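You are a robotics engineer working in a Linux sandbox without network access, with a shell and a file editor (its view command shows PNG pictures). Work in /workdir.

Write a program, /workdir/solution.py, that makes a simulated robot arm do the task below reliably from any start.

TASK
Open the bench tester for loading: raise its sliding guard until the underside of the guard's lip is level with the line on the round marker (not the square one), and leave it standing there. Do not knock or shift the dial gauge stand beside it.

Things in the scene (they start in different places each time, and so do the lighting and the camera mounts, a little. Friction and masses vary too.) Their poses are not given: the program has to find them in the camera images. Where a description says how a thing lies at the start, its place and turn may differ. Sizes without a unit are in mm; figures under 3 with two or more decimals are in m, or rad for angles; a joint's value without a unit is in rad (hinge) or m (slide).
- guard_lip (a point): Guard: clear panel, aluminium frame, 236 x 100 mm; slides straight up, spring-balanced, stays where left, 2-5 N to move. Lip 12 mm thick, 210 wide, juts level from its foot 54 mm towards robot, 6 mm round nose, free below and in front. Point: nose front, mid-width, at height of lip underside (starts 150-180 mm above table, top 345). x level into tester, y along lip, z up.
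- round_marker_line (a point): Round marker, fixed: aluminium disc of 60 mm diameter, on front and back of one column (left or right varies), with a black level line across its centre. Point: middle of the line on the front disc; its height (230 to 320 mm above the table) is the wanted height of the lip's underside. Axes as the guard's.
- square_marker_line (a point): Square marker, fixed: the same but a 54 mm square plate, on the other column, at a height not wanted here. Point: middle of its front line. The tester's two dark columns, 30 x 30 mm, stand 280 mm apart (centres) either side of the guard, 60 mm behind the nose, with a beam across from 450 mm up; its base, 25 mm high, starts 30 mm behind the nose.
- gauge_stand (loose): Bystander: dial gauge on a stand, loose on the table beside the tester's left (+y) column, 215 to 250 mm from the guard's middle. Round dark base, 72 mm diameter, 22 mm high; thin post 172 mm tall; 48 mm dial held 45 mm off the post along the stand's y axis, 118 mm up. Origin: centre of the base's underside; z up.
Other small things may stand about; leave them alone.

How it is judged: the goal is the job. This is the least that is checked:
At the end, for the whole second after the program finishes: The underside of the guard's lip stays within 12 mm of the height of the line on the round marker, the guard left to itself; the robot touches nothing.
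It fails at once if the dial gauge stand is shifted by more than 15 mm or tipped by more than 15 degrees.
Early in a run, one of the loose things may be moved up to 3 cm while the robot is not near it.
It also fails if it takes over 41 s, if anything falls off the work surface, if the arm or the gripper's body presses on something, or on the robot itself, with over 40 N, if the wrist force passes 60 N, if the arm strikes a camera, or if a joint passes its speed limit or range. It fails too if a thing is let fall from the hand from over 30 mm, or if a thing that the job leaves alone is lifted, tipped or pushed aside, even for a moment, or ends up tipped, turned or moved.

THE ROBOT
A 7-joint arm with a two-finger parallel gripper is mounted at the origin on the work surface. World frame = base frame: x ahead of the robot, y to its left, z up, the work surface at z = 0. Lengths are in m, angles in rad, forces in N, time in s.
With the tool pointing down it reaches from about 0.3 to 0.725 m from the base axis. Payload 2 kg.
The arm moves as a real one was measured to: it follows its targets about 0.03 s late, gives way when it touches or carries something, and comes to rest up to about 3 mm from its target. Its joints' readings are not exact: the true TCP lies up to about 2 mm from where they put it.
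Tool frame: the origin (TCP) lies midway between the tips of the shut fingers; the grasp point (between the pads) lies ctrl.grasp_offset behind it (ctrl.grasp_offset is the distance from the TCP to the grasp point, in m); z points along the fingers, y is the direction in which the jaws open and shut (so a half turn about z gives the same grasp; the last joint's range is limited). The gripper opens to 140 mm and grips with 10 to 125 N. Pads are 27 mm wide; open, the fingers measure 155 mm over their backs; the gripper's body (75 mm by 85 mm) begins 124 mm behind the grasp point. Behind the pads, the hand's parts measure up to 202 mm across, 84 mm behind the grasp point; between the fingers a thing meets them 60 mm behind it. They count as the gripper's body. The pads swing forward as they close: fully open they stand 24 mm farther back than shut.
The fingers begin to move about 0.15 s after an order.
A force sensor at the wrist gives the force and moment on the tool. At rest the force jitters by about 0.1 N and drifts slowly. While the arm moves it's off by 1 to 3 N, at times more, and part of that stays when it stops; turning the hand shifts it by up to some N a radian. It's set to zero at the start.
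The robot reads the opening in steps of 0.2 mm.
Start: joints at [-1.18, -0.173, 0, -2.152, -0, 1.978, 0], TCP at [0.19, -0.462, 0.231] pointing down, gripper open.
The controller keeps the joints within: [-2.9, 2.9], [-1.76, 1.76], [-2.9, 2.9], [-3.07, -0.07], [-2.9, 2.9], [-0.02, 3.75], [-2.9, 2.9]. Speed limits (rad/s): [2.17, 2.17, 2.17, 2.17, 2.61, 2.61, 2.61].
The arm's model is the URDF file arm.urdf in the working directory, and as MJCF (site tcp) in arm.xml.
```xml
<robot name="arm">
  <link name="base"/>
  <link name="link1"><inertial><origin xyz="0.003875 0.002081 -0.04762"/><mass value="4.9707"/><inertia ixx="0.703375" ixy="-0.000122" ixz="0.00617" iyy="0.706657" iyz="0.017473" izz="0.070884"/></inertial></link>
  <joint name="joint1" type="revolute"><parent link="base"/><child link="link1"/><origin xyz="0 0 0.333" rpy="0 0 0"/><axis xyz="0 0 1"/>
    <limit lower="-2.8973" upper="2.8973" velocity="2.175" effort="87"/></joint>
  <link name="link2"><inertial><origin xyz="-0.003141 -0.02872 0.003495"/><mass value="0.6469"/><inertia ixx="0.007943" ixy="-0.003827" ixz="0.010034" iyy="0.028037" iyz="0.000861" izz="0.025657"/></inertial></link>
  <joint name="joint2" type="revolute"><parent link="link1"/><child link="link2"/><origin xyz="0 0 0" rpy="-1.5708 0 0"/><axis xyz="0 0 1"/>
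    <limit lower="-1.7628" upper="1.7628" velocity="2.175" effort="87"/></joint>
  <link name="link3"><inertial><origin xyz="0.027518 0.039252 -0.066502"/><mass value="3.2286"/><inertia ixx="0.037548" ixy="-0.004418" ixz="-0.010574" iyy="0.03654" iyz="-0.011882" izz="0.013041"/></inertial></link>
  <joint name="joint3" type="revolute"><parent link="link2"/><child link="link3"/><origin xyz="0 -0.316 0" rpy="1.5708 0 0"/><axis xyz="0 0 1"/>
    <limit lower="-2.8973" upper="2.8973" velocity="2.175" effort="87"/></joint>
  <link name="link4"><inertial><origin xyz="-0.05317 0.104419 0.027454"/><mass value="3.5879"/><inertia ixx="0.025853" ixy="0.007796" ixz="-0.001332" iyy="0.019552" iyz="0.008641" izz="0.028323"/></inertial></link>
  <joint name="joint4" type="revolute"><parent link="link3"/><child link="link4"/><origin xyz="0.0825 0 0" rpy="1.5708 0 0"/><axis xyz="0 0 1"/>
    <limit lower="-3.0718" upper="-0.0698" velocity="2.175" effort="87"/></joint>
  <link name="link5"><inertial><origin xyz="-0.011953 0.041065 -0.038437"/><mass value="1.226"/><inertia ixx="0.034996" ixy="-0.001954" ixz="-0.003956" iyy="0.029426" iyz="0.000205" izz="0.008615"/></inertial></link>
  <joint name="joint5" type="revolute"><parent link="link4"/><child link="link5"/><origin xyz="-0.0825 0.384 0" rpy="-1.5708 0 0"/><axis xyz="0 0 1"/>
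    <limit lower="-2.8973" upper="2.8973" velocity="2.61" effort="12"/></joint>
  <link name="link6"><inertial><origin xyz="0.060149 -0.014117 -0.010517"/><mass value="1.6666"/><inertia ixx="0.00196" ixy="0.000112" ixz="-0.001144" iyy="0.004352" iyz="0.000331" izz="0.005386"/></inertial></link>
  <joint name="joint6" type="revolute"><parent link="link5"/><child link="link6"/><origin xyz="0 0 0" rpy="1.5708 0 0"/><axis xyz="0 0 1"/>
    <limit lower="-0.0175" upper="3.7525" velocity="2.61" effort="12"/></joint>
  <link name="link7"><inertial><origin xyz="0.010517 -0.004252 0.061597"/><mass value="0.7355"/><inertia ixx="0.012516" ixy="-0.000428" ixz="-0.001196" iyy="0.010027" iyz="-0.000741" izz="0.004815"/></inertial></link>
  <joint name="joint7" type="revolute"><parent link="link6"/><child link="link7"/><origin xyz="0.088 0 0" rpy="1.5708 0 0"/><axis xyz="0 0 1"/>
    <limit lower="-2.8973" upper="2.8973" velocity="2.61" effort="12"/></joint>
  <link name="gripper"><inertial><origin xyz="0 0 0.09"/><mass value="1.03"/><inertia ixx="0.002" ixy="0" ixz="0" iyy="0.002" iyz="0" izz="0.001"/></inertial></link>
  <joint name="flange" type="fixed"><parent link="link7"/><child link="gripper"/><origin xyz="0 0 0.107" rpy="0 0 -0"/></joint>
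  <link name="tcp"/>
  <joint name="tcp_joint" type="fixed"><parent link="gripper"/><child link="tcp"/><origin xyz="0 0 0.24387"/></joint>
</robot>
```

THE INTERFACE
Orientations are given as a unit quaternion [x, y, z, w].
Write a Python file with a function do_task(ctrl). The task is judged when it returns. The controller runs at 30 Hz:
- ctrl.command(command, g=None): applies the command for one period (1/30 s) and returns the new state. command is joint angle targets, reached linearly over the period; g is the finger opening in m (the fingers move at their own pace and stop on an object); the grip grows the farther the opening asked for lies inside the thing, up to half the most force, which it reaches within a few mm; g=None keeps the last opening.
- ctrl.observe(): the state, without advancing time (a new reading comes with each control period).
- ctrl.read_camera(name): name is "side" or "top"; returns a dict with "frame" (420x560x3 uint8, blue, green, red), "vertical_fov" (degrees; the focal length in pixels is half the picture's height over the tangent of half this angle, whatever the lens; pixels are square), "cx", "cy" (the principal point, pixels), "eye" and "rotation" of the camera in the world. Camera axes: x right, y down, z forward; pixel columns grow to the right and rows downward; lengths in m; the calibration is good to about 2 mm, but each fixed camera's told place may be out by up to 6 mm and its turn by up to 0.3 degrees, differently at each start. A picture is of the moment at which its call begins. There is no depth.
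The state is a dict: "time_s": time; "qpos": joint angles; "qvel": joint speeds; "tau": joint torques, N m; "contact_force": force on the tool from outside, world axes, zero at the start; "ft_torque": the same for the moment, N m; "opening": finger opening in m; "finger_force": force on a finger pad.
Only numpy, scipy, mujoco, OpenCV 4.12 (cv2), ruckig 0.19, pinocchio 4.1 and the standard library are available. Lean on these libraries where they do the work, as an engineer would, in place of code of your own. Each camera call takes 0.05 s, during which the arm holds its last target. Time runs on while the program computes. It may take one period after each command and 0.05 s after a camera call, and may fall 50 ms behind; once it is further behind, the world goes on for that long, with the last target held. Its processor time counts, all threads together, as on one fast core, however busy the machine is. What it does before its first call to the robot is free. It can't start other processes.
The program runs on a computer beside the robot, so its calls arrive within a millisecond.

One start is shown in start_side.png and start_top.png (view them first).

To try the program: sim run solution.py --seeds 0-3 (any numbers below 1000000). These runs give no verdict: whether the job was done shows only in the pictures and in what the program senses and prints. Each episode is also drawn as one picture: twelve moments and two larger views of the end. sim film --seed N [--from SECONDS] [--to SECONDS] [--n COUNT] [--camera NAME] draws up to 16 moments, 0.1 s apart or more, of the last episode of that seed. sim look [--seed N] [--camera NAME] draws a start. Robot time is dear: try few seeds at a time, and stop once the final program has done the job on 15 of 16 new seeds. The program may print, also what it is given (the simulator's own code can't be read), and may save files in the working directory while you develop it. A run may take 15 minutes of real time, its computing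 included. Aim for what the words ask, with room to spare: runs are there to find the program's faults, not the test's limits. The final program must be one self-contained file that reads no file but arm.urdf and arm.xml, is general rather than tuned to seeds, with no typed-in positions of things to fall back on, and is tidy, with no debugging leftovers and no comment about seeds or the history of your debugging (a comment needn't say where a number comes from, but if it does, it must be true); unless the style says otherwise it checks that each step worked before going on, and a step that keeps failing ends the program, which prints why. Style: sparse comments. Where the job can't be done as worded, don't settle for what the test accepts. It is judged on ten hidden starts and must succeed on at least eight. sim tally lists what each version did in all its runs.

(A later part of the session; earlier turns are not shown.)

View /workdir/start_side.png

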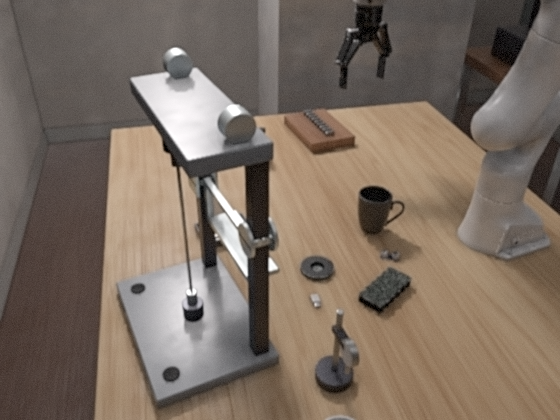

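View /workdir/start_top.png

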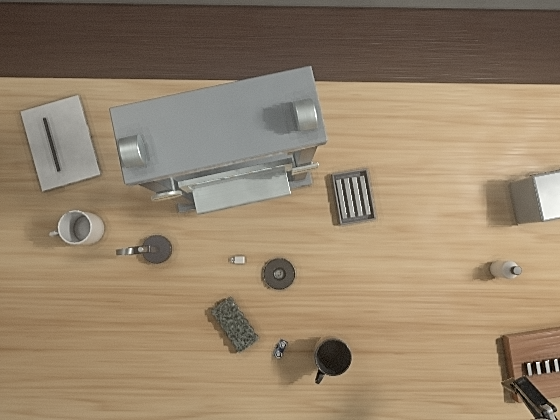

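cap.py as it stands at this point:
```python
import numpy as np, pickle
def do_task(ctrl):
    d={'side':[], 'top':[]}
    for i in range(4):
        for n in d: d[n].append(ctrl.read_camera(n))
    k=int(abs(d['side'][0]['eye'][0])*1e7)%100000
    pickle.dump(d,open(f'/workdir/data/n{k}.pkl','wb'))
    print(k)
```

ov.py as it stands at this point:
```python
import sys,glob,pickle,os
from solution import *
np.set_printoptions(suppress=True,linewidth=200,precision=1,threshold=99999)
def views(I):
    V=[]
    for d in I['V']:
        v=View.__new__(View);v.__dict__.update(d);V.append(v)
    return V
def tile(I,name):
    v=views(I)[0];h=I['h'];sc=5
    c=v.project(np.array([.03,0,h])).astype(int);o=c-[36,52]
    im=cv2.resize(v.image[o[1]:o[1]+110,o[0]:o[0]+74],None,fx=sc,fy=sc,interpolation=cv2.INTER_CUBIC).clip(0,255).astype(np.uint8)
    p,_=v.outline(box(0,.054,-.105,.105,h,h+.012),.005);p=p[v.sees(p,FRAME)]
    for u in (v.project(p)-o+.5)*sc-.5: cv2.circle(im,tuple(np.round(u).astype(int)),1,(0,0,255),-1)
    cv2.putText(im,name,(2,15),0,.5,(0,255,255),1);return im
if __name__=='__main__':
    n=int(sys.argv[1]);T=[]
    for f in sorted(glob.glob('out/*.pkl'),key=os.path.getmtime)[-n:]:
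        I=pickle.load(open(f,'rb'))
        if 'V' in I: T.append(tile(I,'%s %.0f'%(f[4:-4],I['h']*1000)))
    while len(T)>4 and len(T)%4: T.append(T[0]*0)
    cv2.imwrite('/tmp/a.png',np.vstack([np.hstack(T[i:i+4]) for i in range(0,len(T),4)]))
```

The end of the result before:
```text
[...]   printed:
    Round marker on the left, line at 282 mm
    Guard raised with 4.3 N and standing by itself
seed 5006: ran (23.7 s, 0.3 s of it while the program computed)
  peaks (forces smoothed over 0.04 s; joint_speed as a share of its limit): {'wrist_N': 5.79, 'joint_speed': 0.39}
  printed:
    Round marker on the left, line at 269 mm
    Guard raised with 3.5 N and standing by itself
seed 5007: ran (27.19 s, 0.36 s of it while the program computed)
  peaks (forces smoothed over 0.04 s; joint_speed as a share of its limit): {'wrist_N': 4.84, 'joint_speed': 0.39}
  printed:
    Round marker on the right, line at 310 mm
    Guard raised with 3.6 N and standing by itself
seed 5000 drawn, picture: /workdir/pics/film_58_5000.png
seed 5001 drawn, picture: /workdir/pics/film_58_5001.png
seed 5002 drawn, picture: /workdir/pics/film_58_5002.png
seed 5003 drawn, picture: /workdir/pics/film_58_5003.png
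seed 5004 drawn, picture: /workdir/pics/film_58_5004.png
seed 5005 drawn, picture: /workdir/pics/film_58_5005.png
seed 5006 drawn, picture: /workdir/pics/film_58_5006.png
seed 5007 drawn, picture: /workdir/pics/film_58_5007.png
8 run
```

```bash
cd /workdir; sim run solution.py --seeds 5008-5015 | tee /tmp/r2.txt | grep -v drawn; sim run cap.py --seeds 5000-5015 > /tmp/o.txt
cat > fin.py <<'E'
from ov import *
import re
class C:
    def __init__(s,d=None): s.d=d;s.i=0
    def read_camera(s,n): s.i+=1; return s.d[n][s.i%4]
K=dict(re.findall(r'seed (\d+): ran.*?printed:\s+(\d+)',open('/tmp/o.txt').read(),re.S))
t=open('/tmp/r1.txt').read()+open('/tmp/r2.txt').read();T=[];D=[];Mk=[]
for s,w,h in re.findall(r'seed (\d+): ran.*?on the (\w+), line at (\d+)',t,re.S):
    d=pickle.load(open(f'data/n{K[s]}.pkl','rb'));c=C(d);sv,tv=View(c,'side'),View(c,'top');fit_tester(sv,tv);hl=see_left_marker(sv)
    F=cv2.imread(glob.glob(f'pics/film_*_{s}.png')[0]);h=int(h)/1000
    row=[]
    for y,z in((.157,hl),(-.123,h if w=='right' else .275)):
        im=sv.sample(sv.project(lattice(np.arange(.11,.01,-.0005),y,z+np.arange(.07,-.05,-.0005)).transpose(1,0,2))).clip(0,255).astype(np.uint8)
        if y>0 or w=='right': im[140,::5]=(0,0,255)
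        row.append(im)
    im=np.hstack(row);cv2.putText(im,s+' '+w,(2,15),0,.55,(0,255,255),2);Mk.append(np.pad(im,((3,3),(8,8),(0,0))))
    sv.image=cv2.resize(F[675:,600:],(560,420),interpolation=cv2.INTER_CUBIC).astype(np.float32)
    T.append(cv2.resize(tile({'V':[sv.__dict__],'h':h},f'{s} {w} {h}'),None,fx=.9,fy=.9))
    a=cv2.resize(F[675:,:600],(560,420),interpolation=cv2.INTER_CUBIC).astype(np.float32);D.append(cv2.resize(((a+tv.image)/2).clip(0,255).astype(np.uint8),None,fx=.8,fy=.8))
for n,L in(('a',T),('b',Mk),('c',D)): cv2.imwrite(f'/tmp/{n}.png',np.vstack([np.hstack(L[i:i+4]) for i in range(0,16,4)]))
E
python3 fin.py
```

View /tmp/a.png

View /tmp/b.png

View /tmp/c.png

```text
seed 5008: ran (26.32 s, 0.29 s of it while the program computed)
  peaks (forces smoothed over 0.04 s; joint_speed as a share of its limit): {'wrist_N': 5.19, 'joint_speed': 0.39}
  printed:
    Round marker on the left, line at 313 mm
    Guard raised with 3.0 N and standing by itself
seed 5009: ran (23.94 s, 0.61 s of it while the program computed)
  peaks (forces smoothed over 0.04 s; joint_speed as a share of its limit): {'wrist_N': 5.79, 'joint_speed': 0.39}
  printed:
    Round marker on the left, line at 231 mm
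    Guard raised with 2.2 N and standing by itself
seed 5010: ran (26.23 s, 0.37 s of it while the program computed)
  peaks (forces smoothed over 0.04 s; joint_speed as a share of its limit): {'wrist_N': 5.81, 'joint_speed': 0.39}
  printed:
    Round marker on the right, line at 300 mm
    Guard raised with 2.6 N and standing by itself
seed 5011: ran (25.52 s, 0.36 s of it while the program computed)
  peaks (forces smoothed over 0.04 s; joint_speed as a share of its limit): {'wrist_N': 5.23, 'joint_speed': 0.39}
  printed:
    Round marker on the left, line at 248 mm
    Guard raised with 3.1 N and standing by itself
seed 5012: ran (24.04 s, 0.38 s of it while the program computed)
  peaks (forces smoothed over 0.04 s; joint_speed as a share of its limit): {'wrist_N': 6.56, 'joint_speed': 0.39}
  printed:
    Round marker on the left, line at 279 mm
    Guard raised with 3.1 N and standing by itself
seed 5013: ran (24.28 s, 0.48 s of it while the program computed)
  peaks (forces smoothed over 0.04 s; joint_speed as a share of its limit): {'wrist_N': 5.05, 'joint_speed': 0.39}
  printed:
    Round marker on the left, line at 287 mm
    Guard raised with 2.6 N and standing by itself
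seed 5014: ran (26.26 s, 0.39 s of it while the program computed)
  peaks (forces smoothed over 0.04 s; joint_speed as a share of its limit): {'wrist_N': 4.97, 'joint_speed': 0.39}
  printed:
    Round marker on the left, line at 281 mm
    Guard raised with 3.5 N and standing by itself
seed 5015: ran (27.71 s, 0.38 s of it while the program computed)
  peaks (forces smoothed over 0.04 s; joint_speed as a share of its limit): {'wrist_N': 5.01, 'joint_speed': 0.39}
  printed:
    Round marker on the right, line at 320 mm
    Guard raised with 4.0 N and standing by itself
8 run
```

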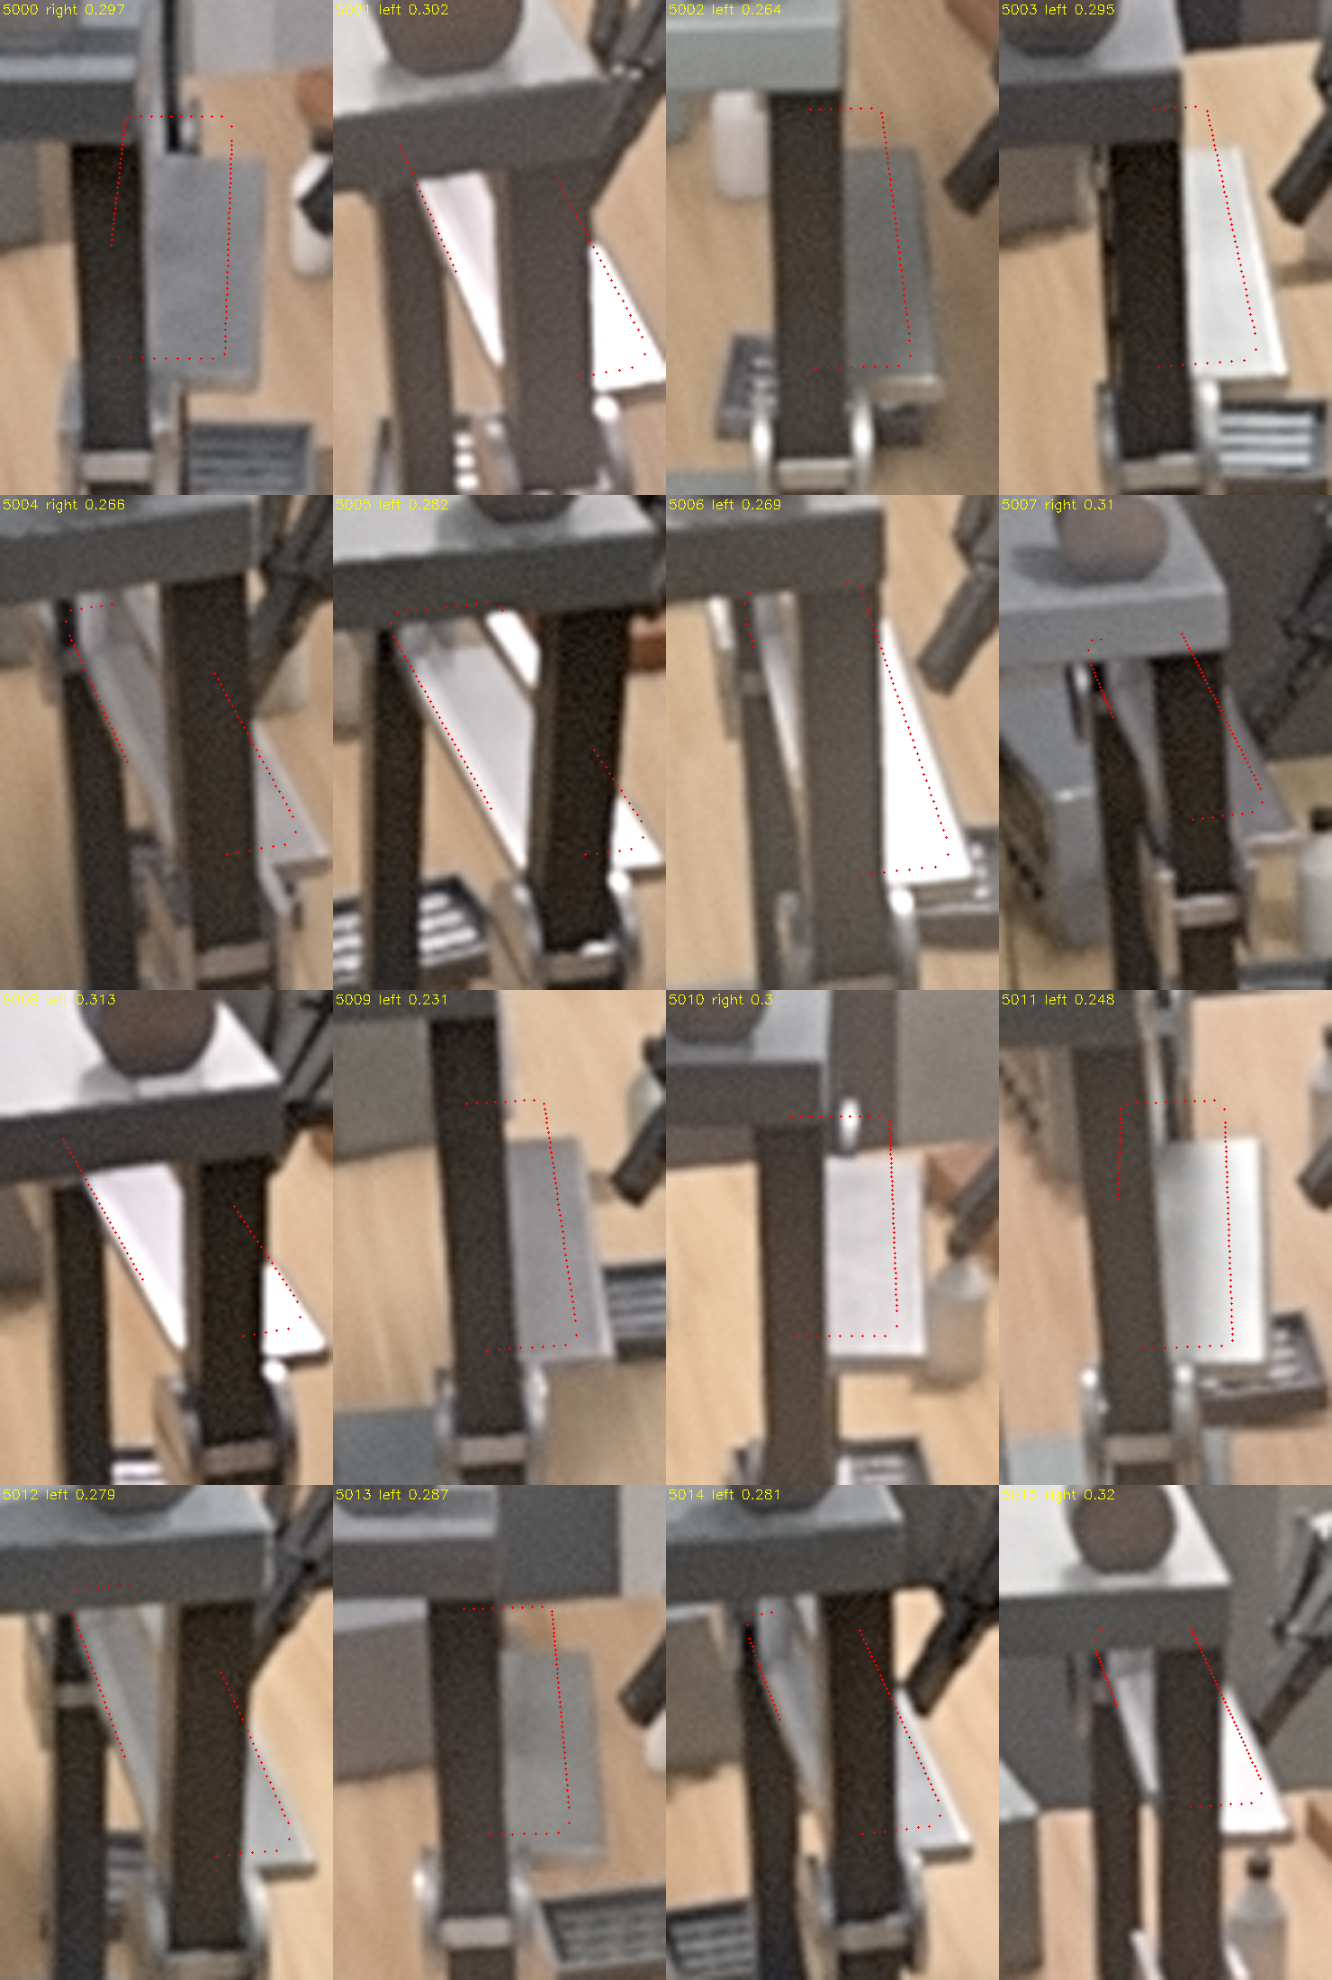

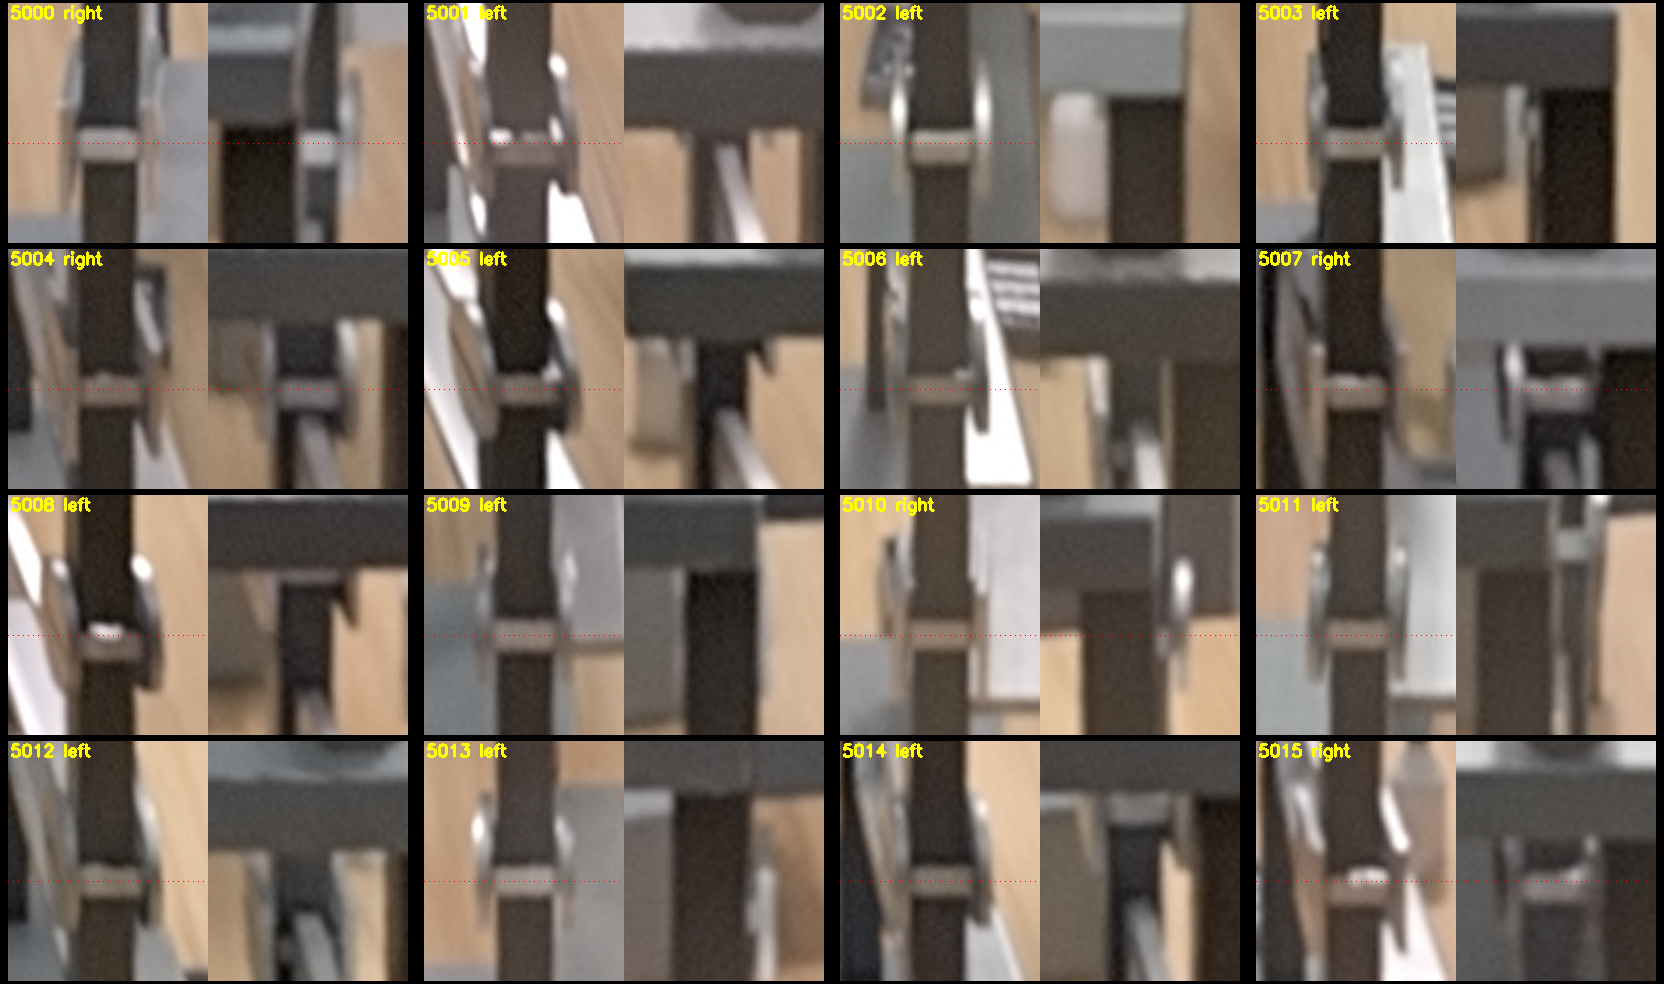

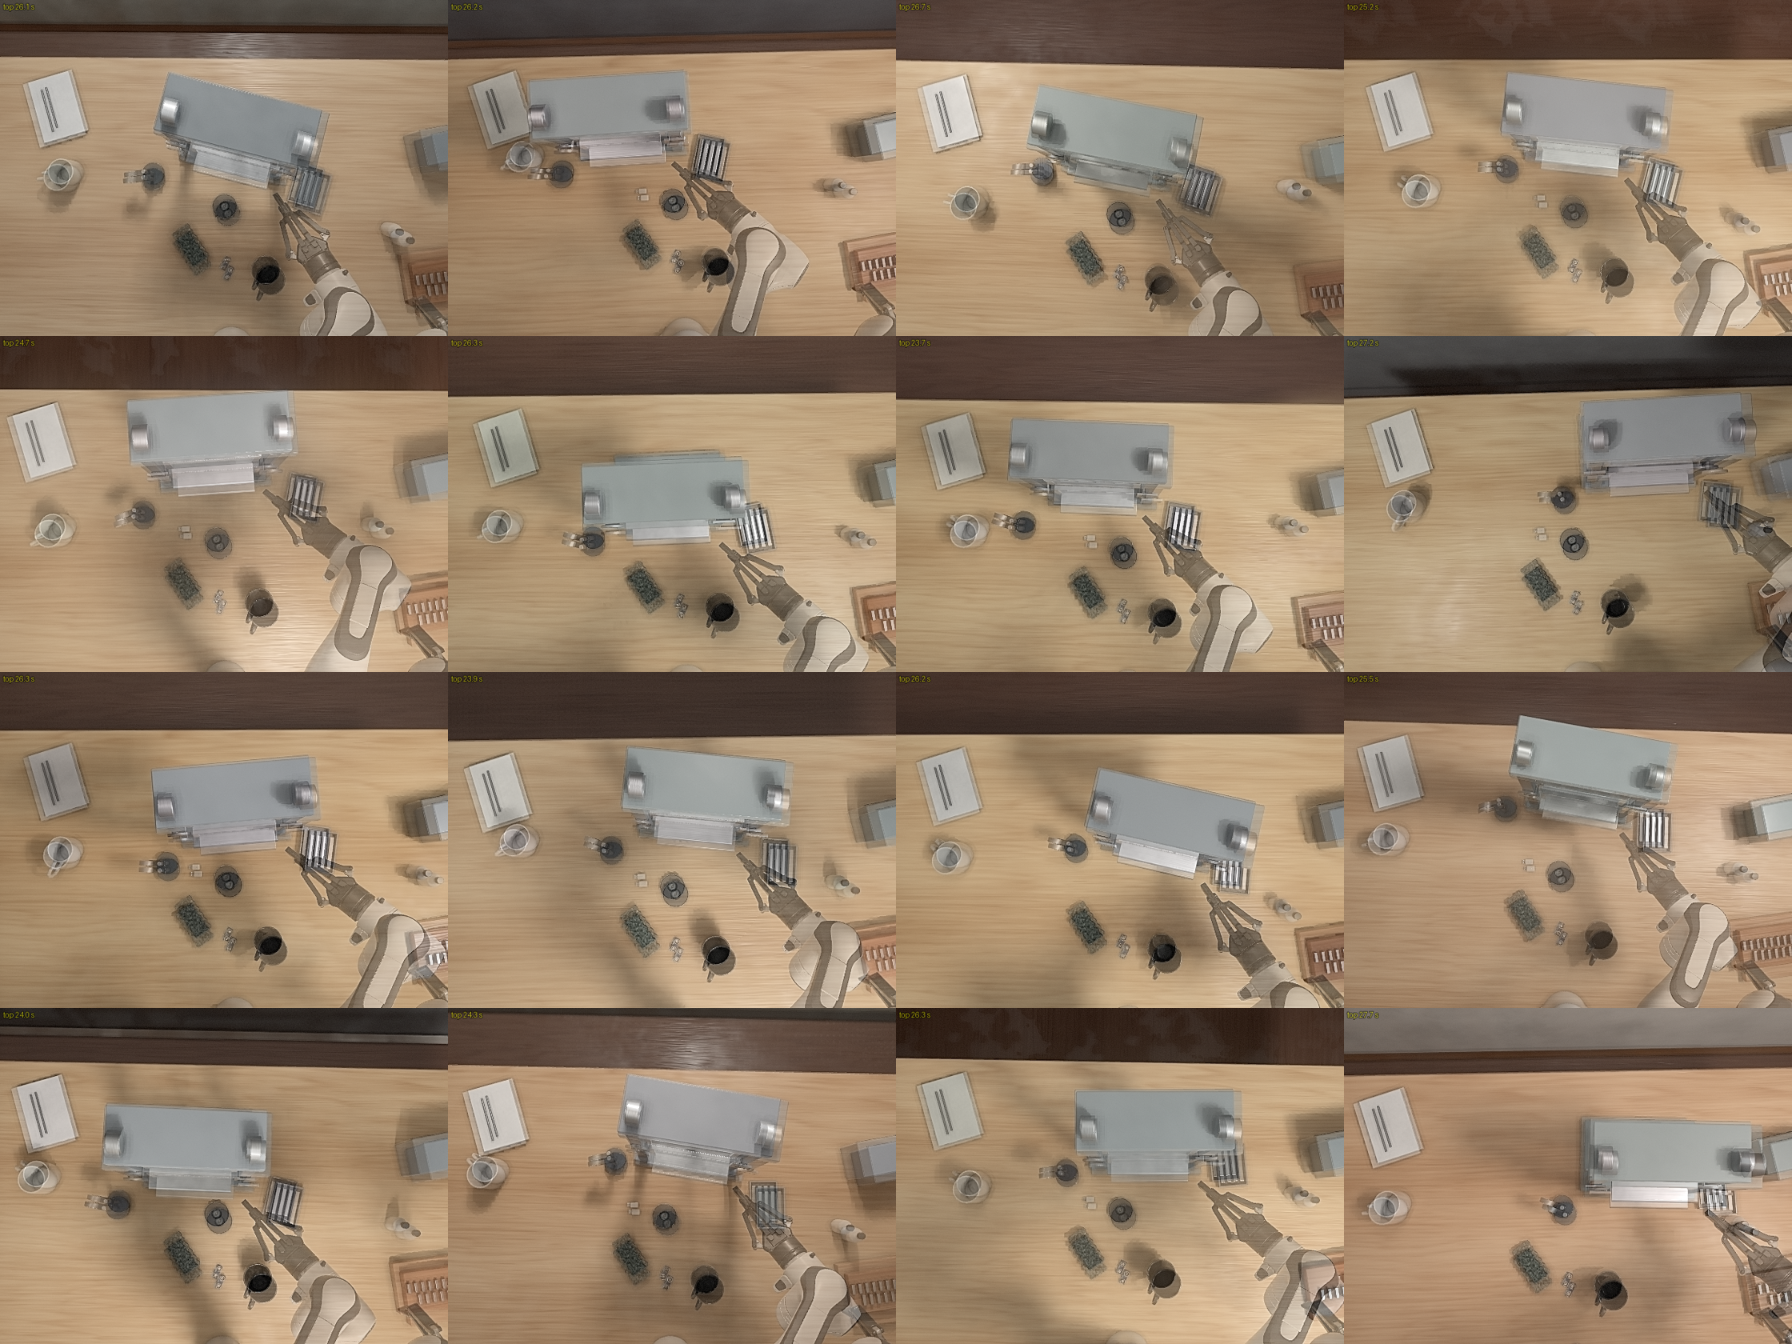

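```bash
cd /workdir; python3 - <<'E'
s=open('fin.py').read()
s=s.replace("class C:",'''def reg(F,ref):
    sift=cv2.SIFT_create(contrastThreshold=.01);(k1,d1),(k2,d2)=[sift.detectAndCompute(i.clip(0,255).astype(np.uint8),None) for i in(F,ref)]
    m=[a for a,b in cv2.BFMatcher().knnMatch(d1,d2,k=2) if a.distance<.75*b.distance]
    A,_=cv2.estimateAffinePartial2D(np.float32([k1[a.queryIdx].pt for a in m]),np.float32([k2[a.trainIdx].pt for a in m]),ransacReprojThreshold=1.5)
    return cv2.warpAffine(F,A,(560,420),flags=cv2.INTER_CUBIC).astype(np.float32)
class C:''')
s=s.replace("cv2.resize(F[675:,600:],(560,420),interpolation=cv2.INTER_CUBIC).astype(np.float32)","reg(F[675:,600:],sv.image)").replace("cv2.resize(F[675:,:600],(560,420),interpolation=cv2.INTER_CUBIC).astype(np.float32)","reg(F[675:,:600],tv.image)")
open('fin.py','w').write(s)
E
python3 fin.py; sim tally
```

View /tmp/a.png

View /tmp/c.png

```text
version 1, cap.py: 8 runs, on seeds 0-7; peak wrist force 0 N, highest fall 0 mm, largest shift of a thing to be left alone 0 mm
version 2, cap.py: 28 runs, on seeds 8-19,5000-5015; peak wrist force 0 N, highest fall 0 mm, largest shift of a thing to be left alone 0 mm
version 3, exp.py: 1 runs, on seeds 0; peak wrist force 10 N, highest fall 0 mm, largest shift of a thing to be left alone 0 mm
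version 4, dev.py: 4 runs, on seeds 2-3,8,19; peak wrist force 6 N, highest fall 0 mm, largest shift of a thing to be left alone 0 mm
version 5, dev.py: 7 runs, on seeds 2-3,17-18,1000,1002,1005; peak wrist force 7 N, highest fall 0 mm, largest shift of a thing to be left alone 0 mm
version 6, solution.py: 8 runs, on seeds 1000-1007; peak wrist force 6 N, highest fall 0 mm, largest shift of a thing to be left alone 0 mm
version 7, solution.py: 4 runs, on seeds 2000-2003; peak wrist force 7 N, highest fall 0 mm, largest shift of a thing to be left alone 0 mm
version 8, dev.py: 6 runs, on seeds 319,354,394-395,405,2001; peak wrist force 8 N, highest fall 0 mm, largest shift of a thing to be left alone 0 mm
version 9, solution.py as it stands: 16 runs, on seeds 5000-5015; peak wrist force 7 N, highest fall 0 mm, largest shift of a thing to be left alone 0 mm
```

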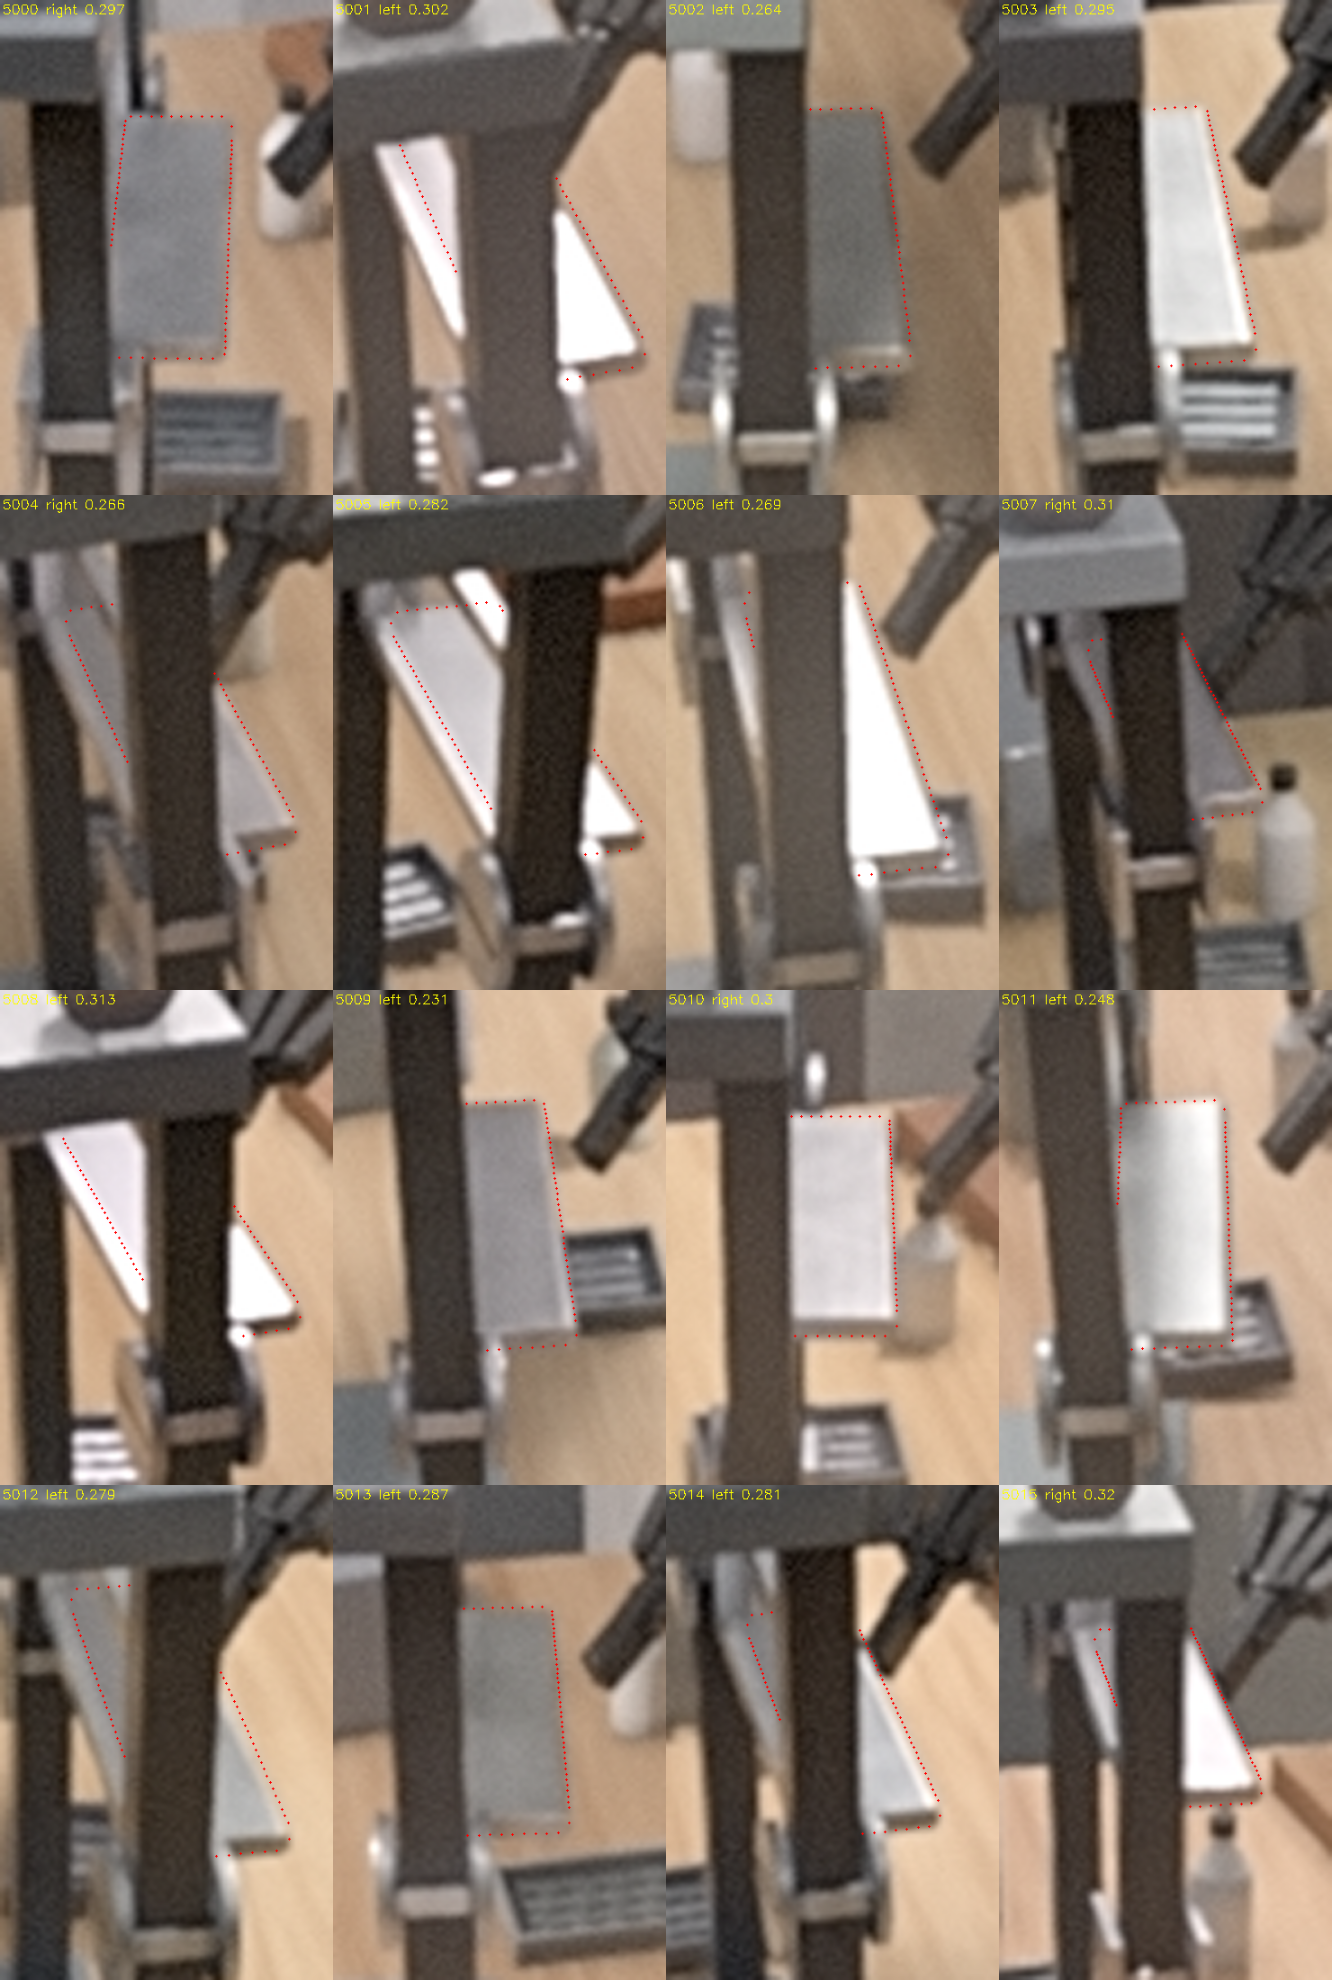

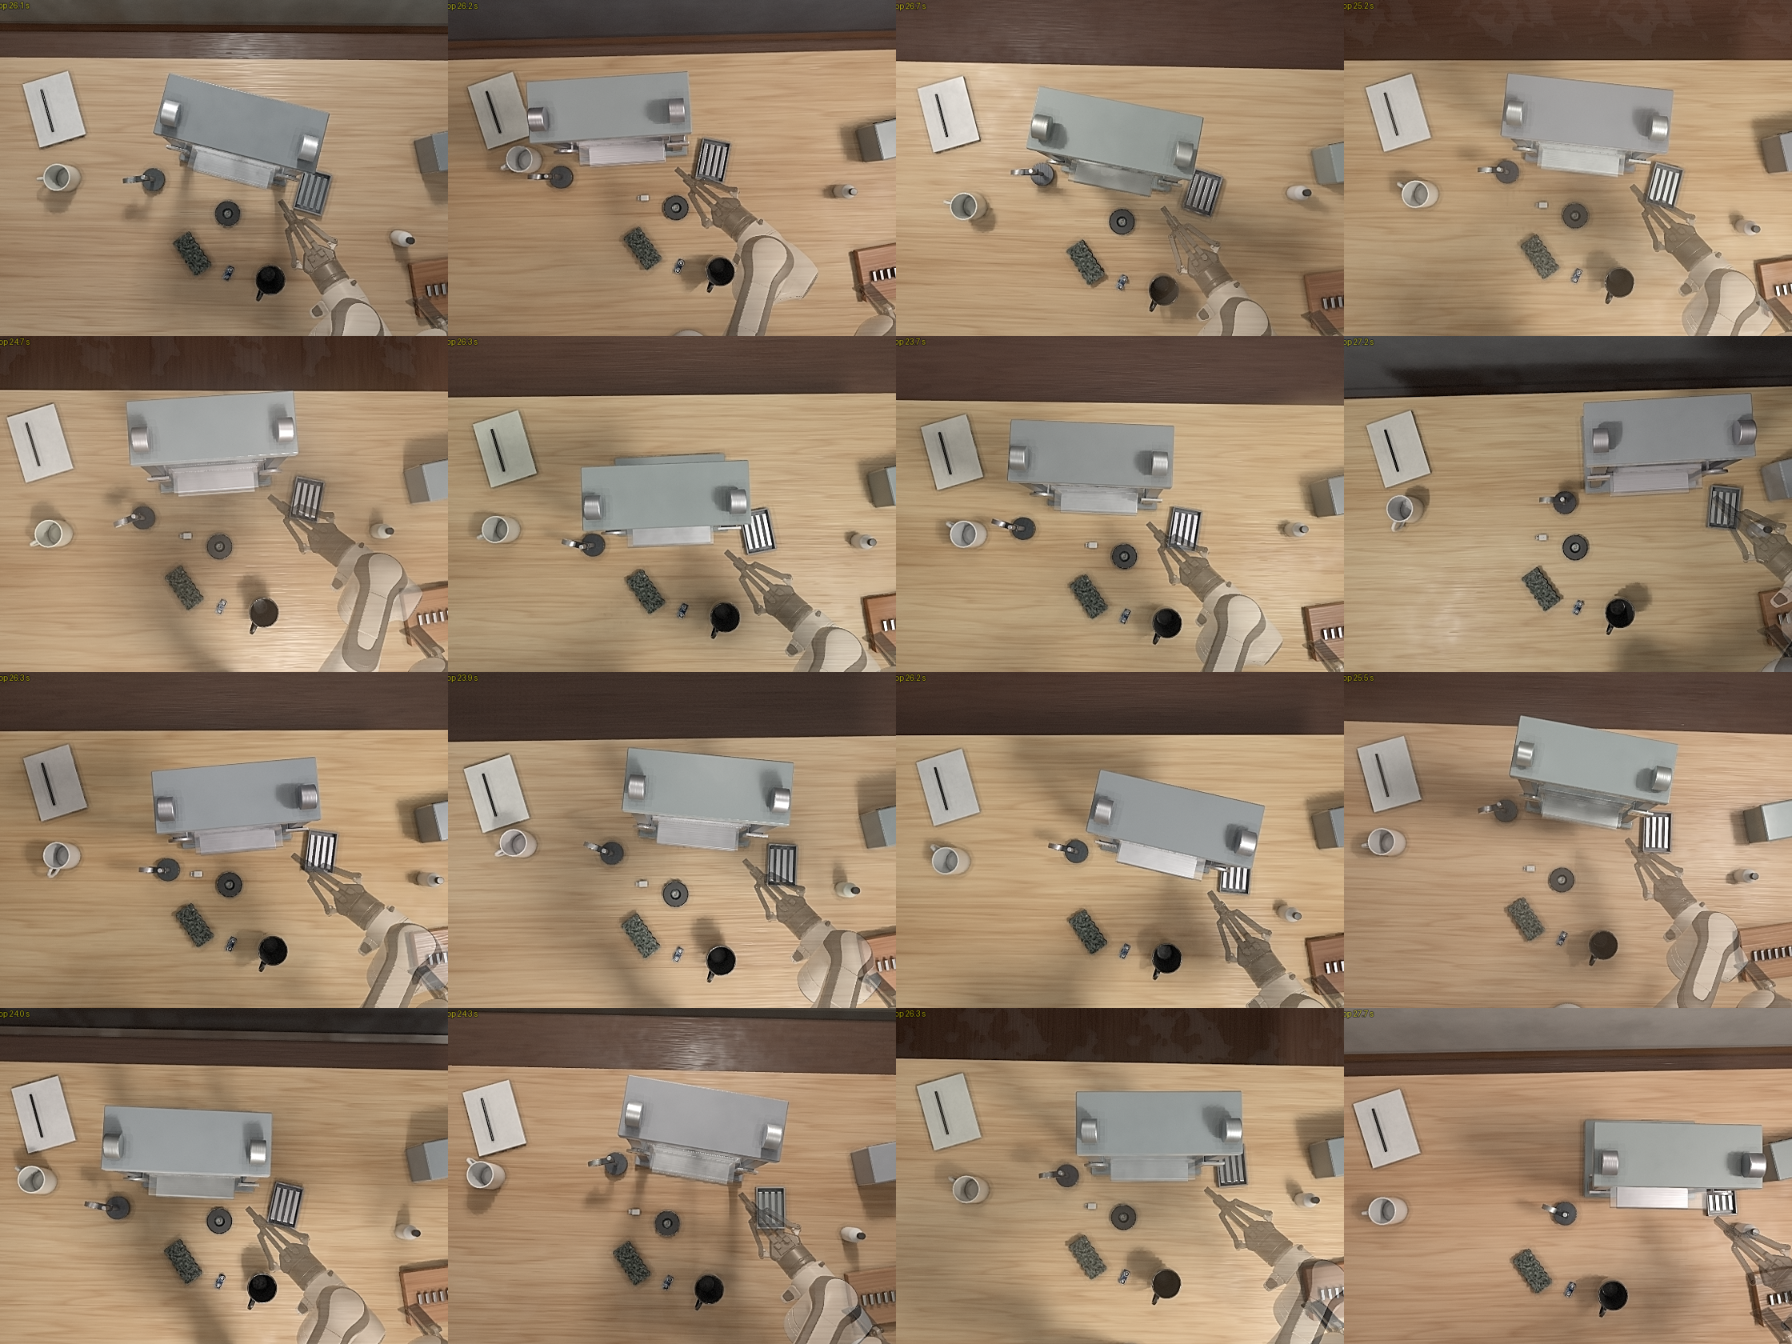

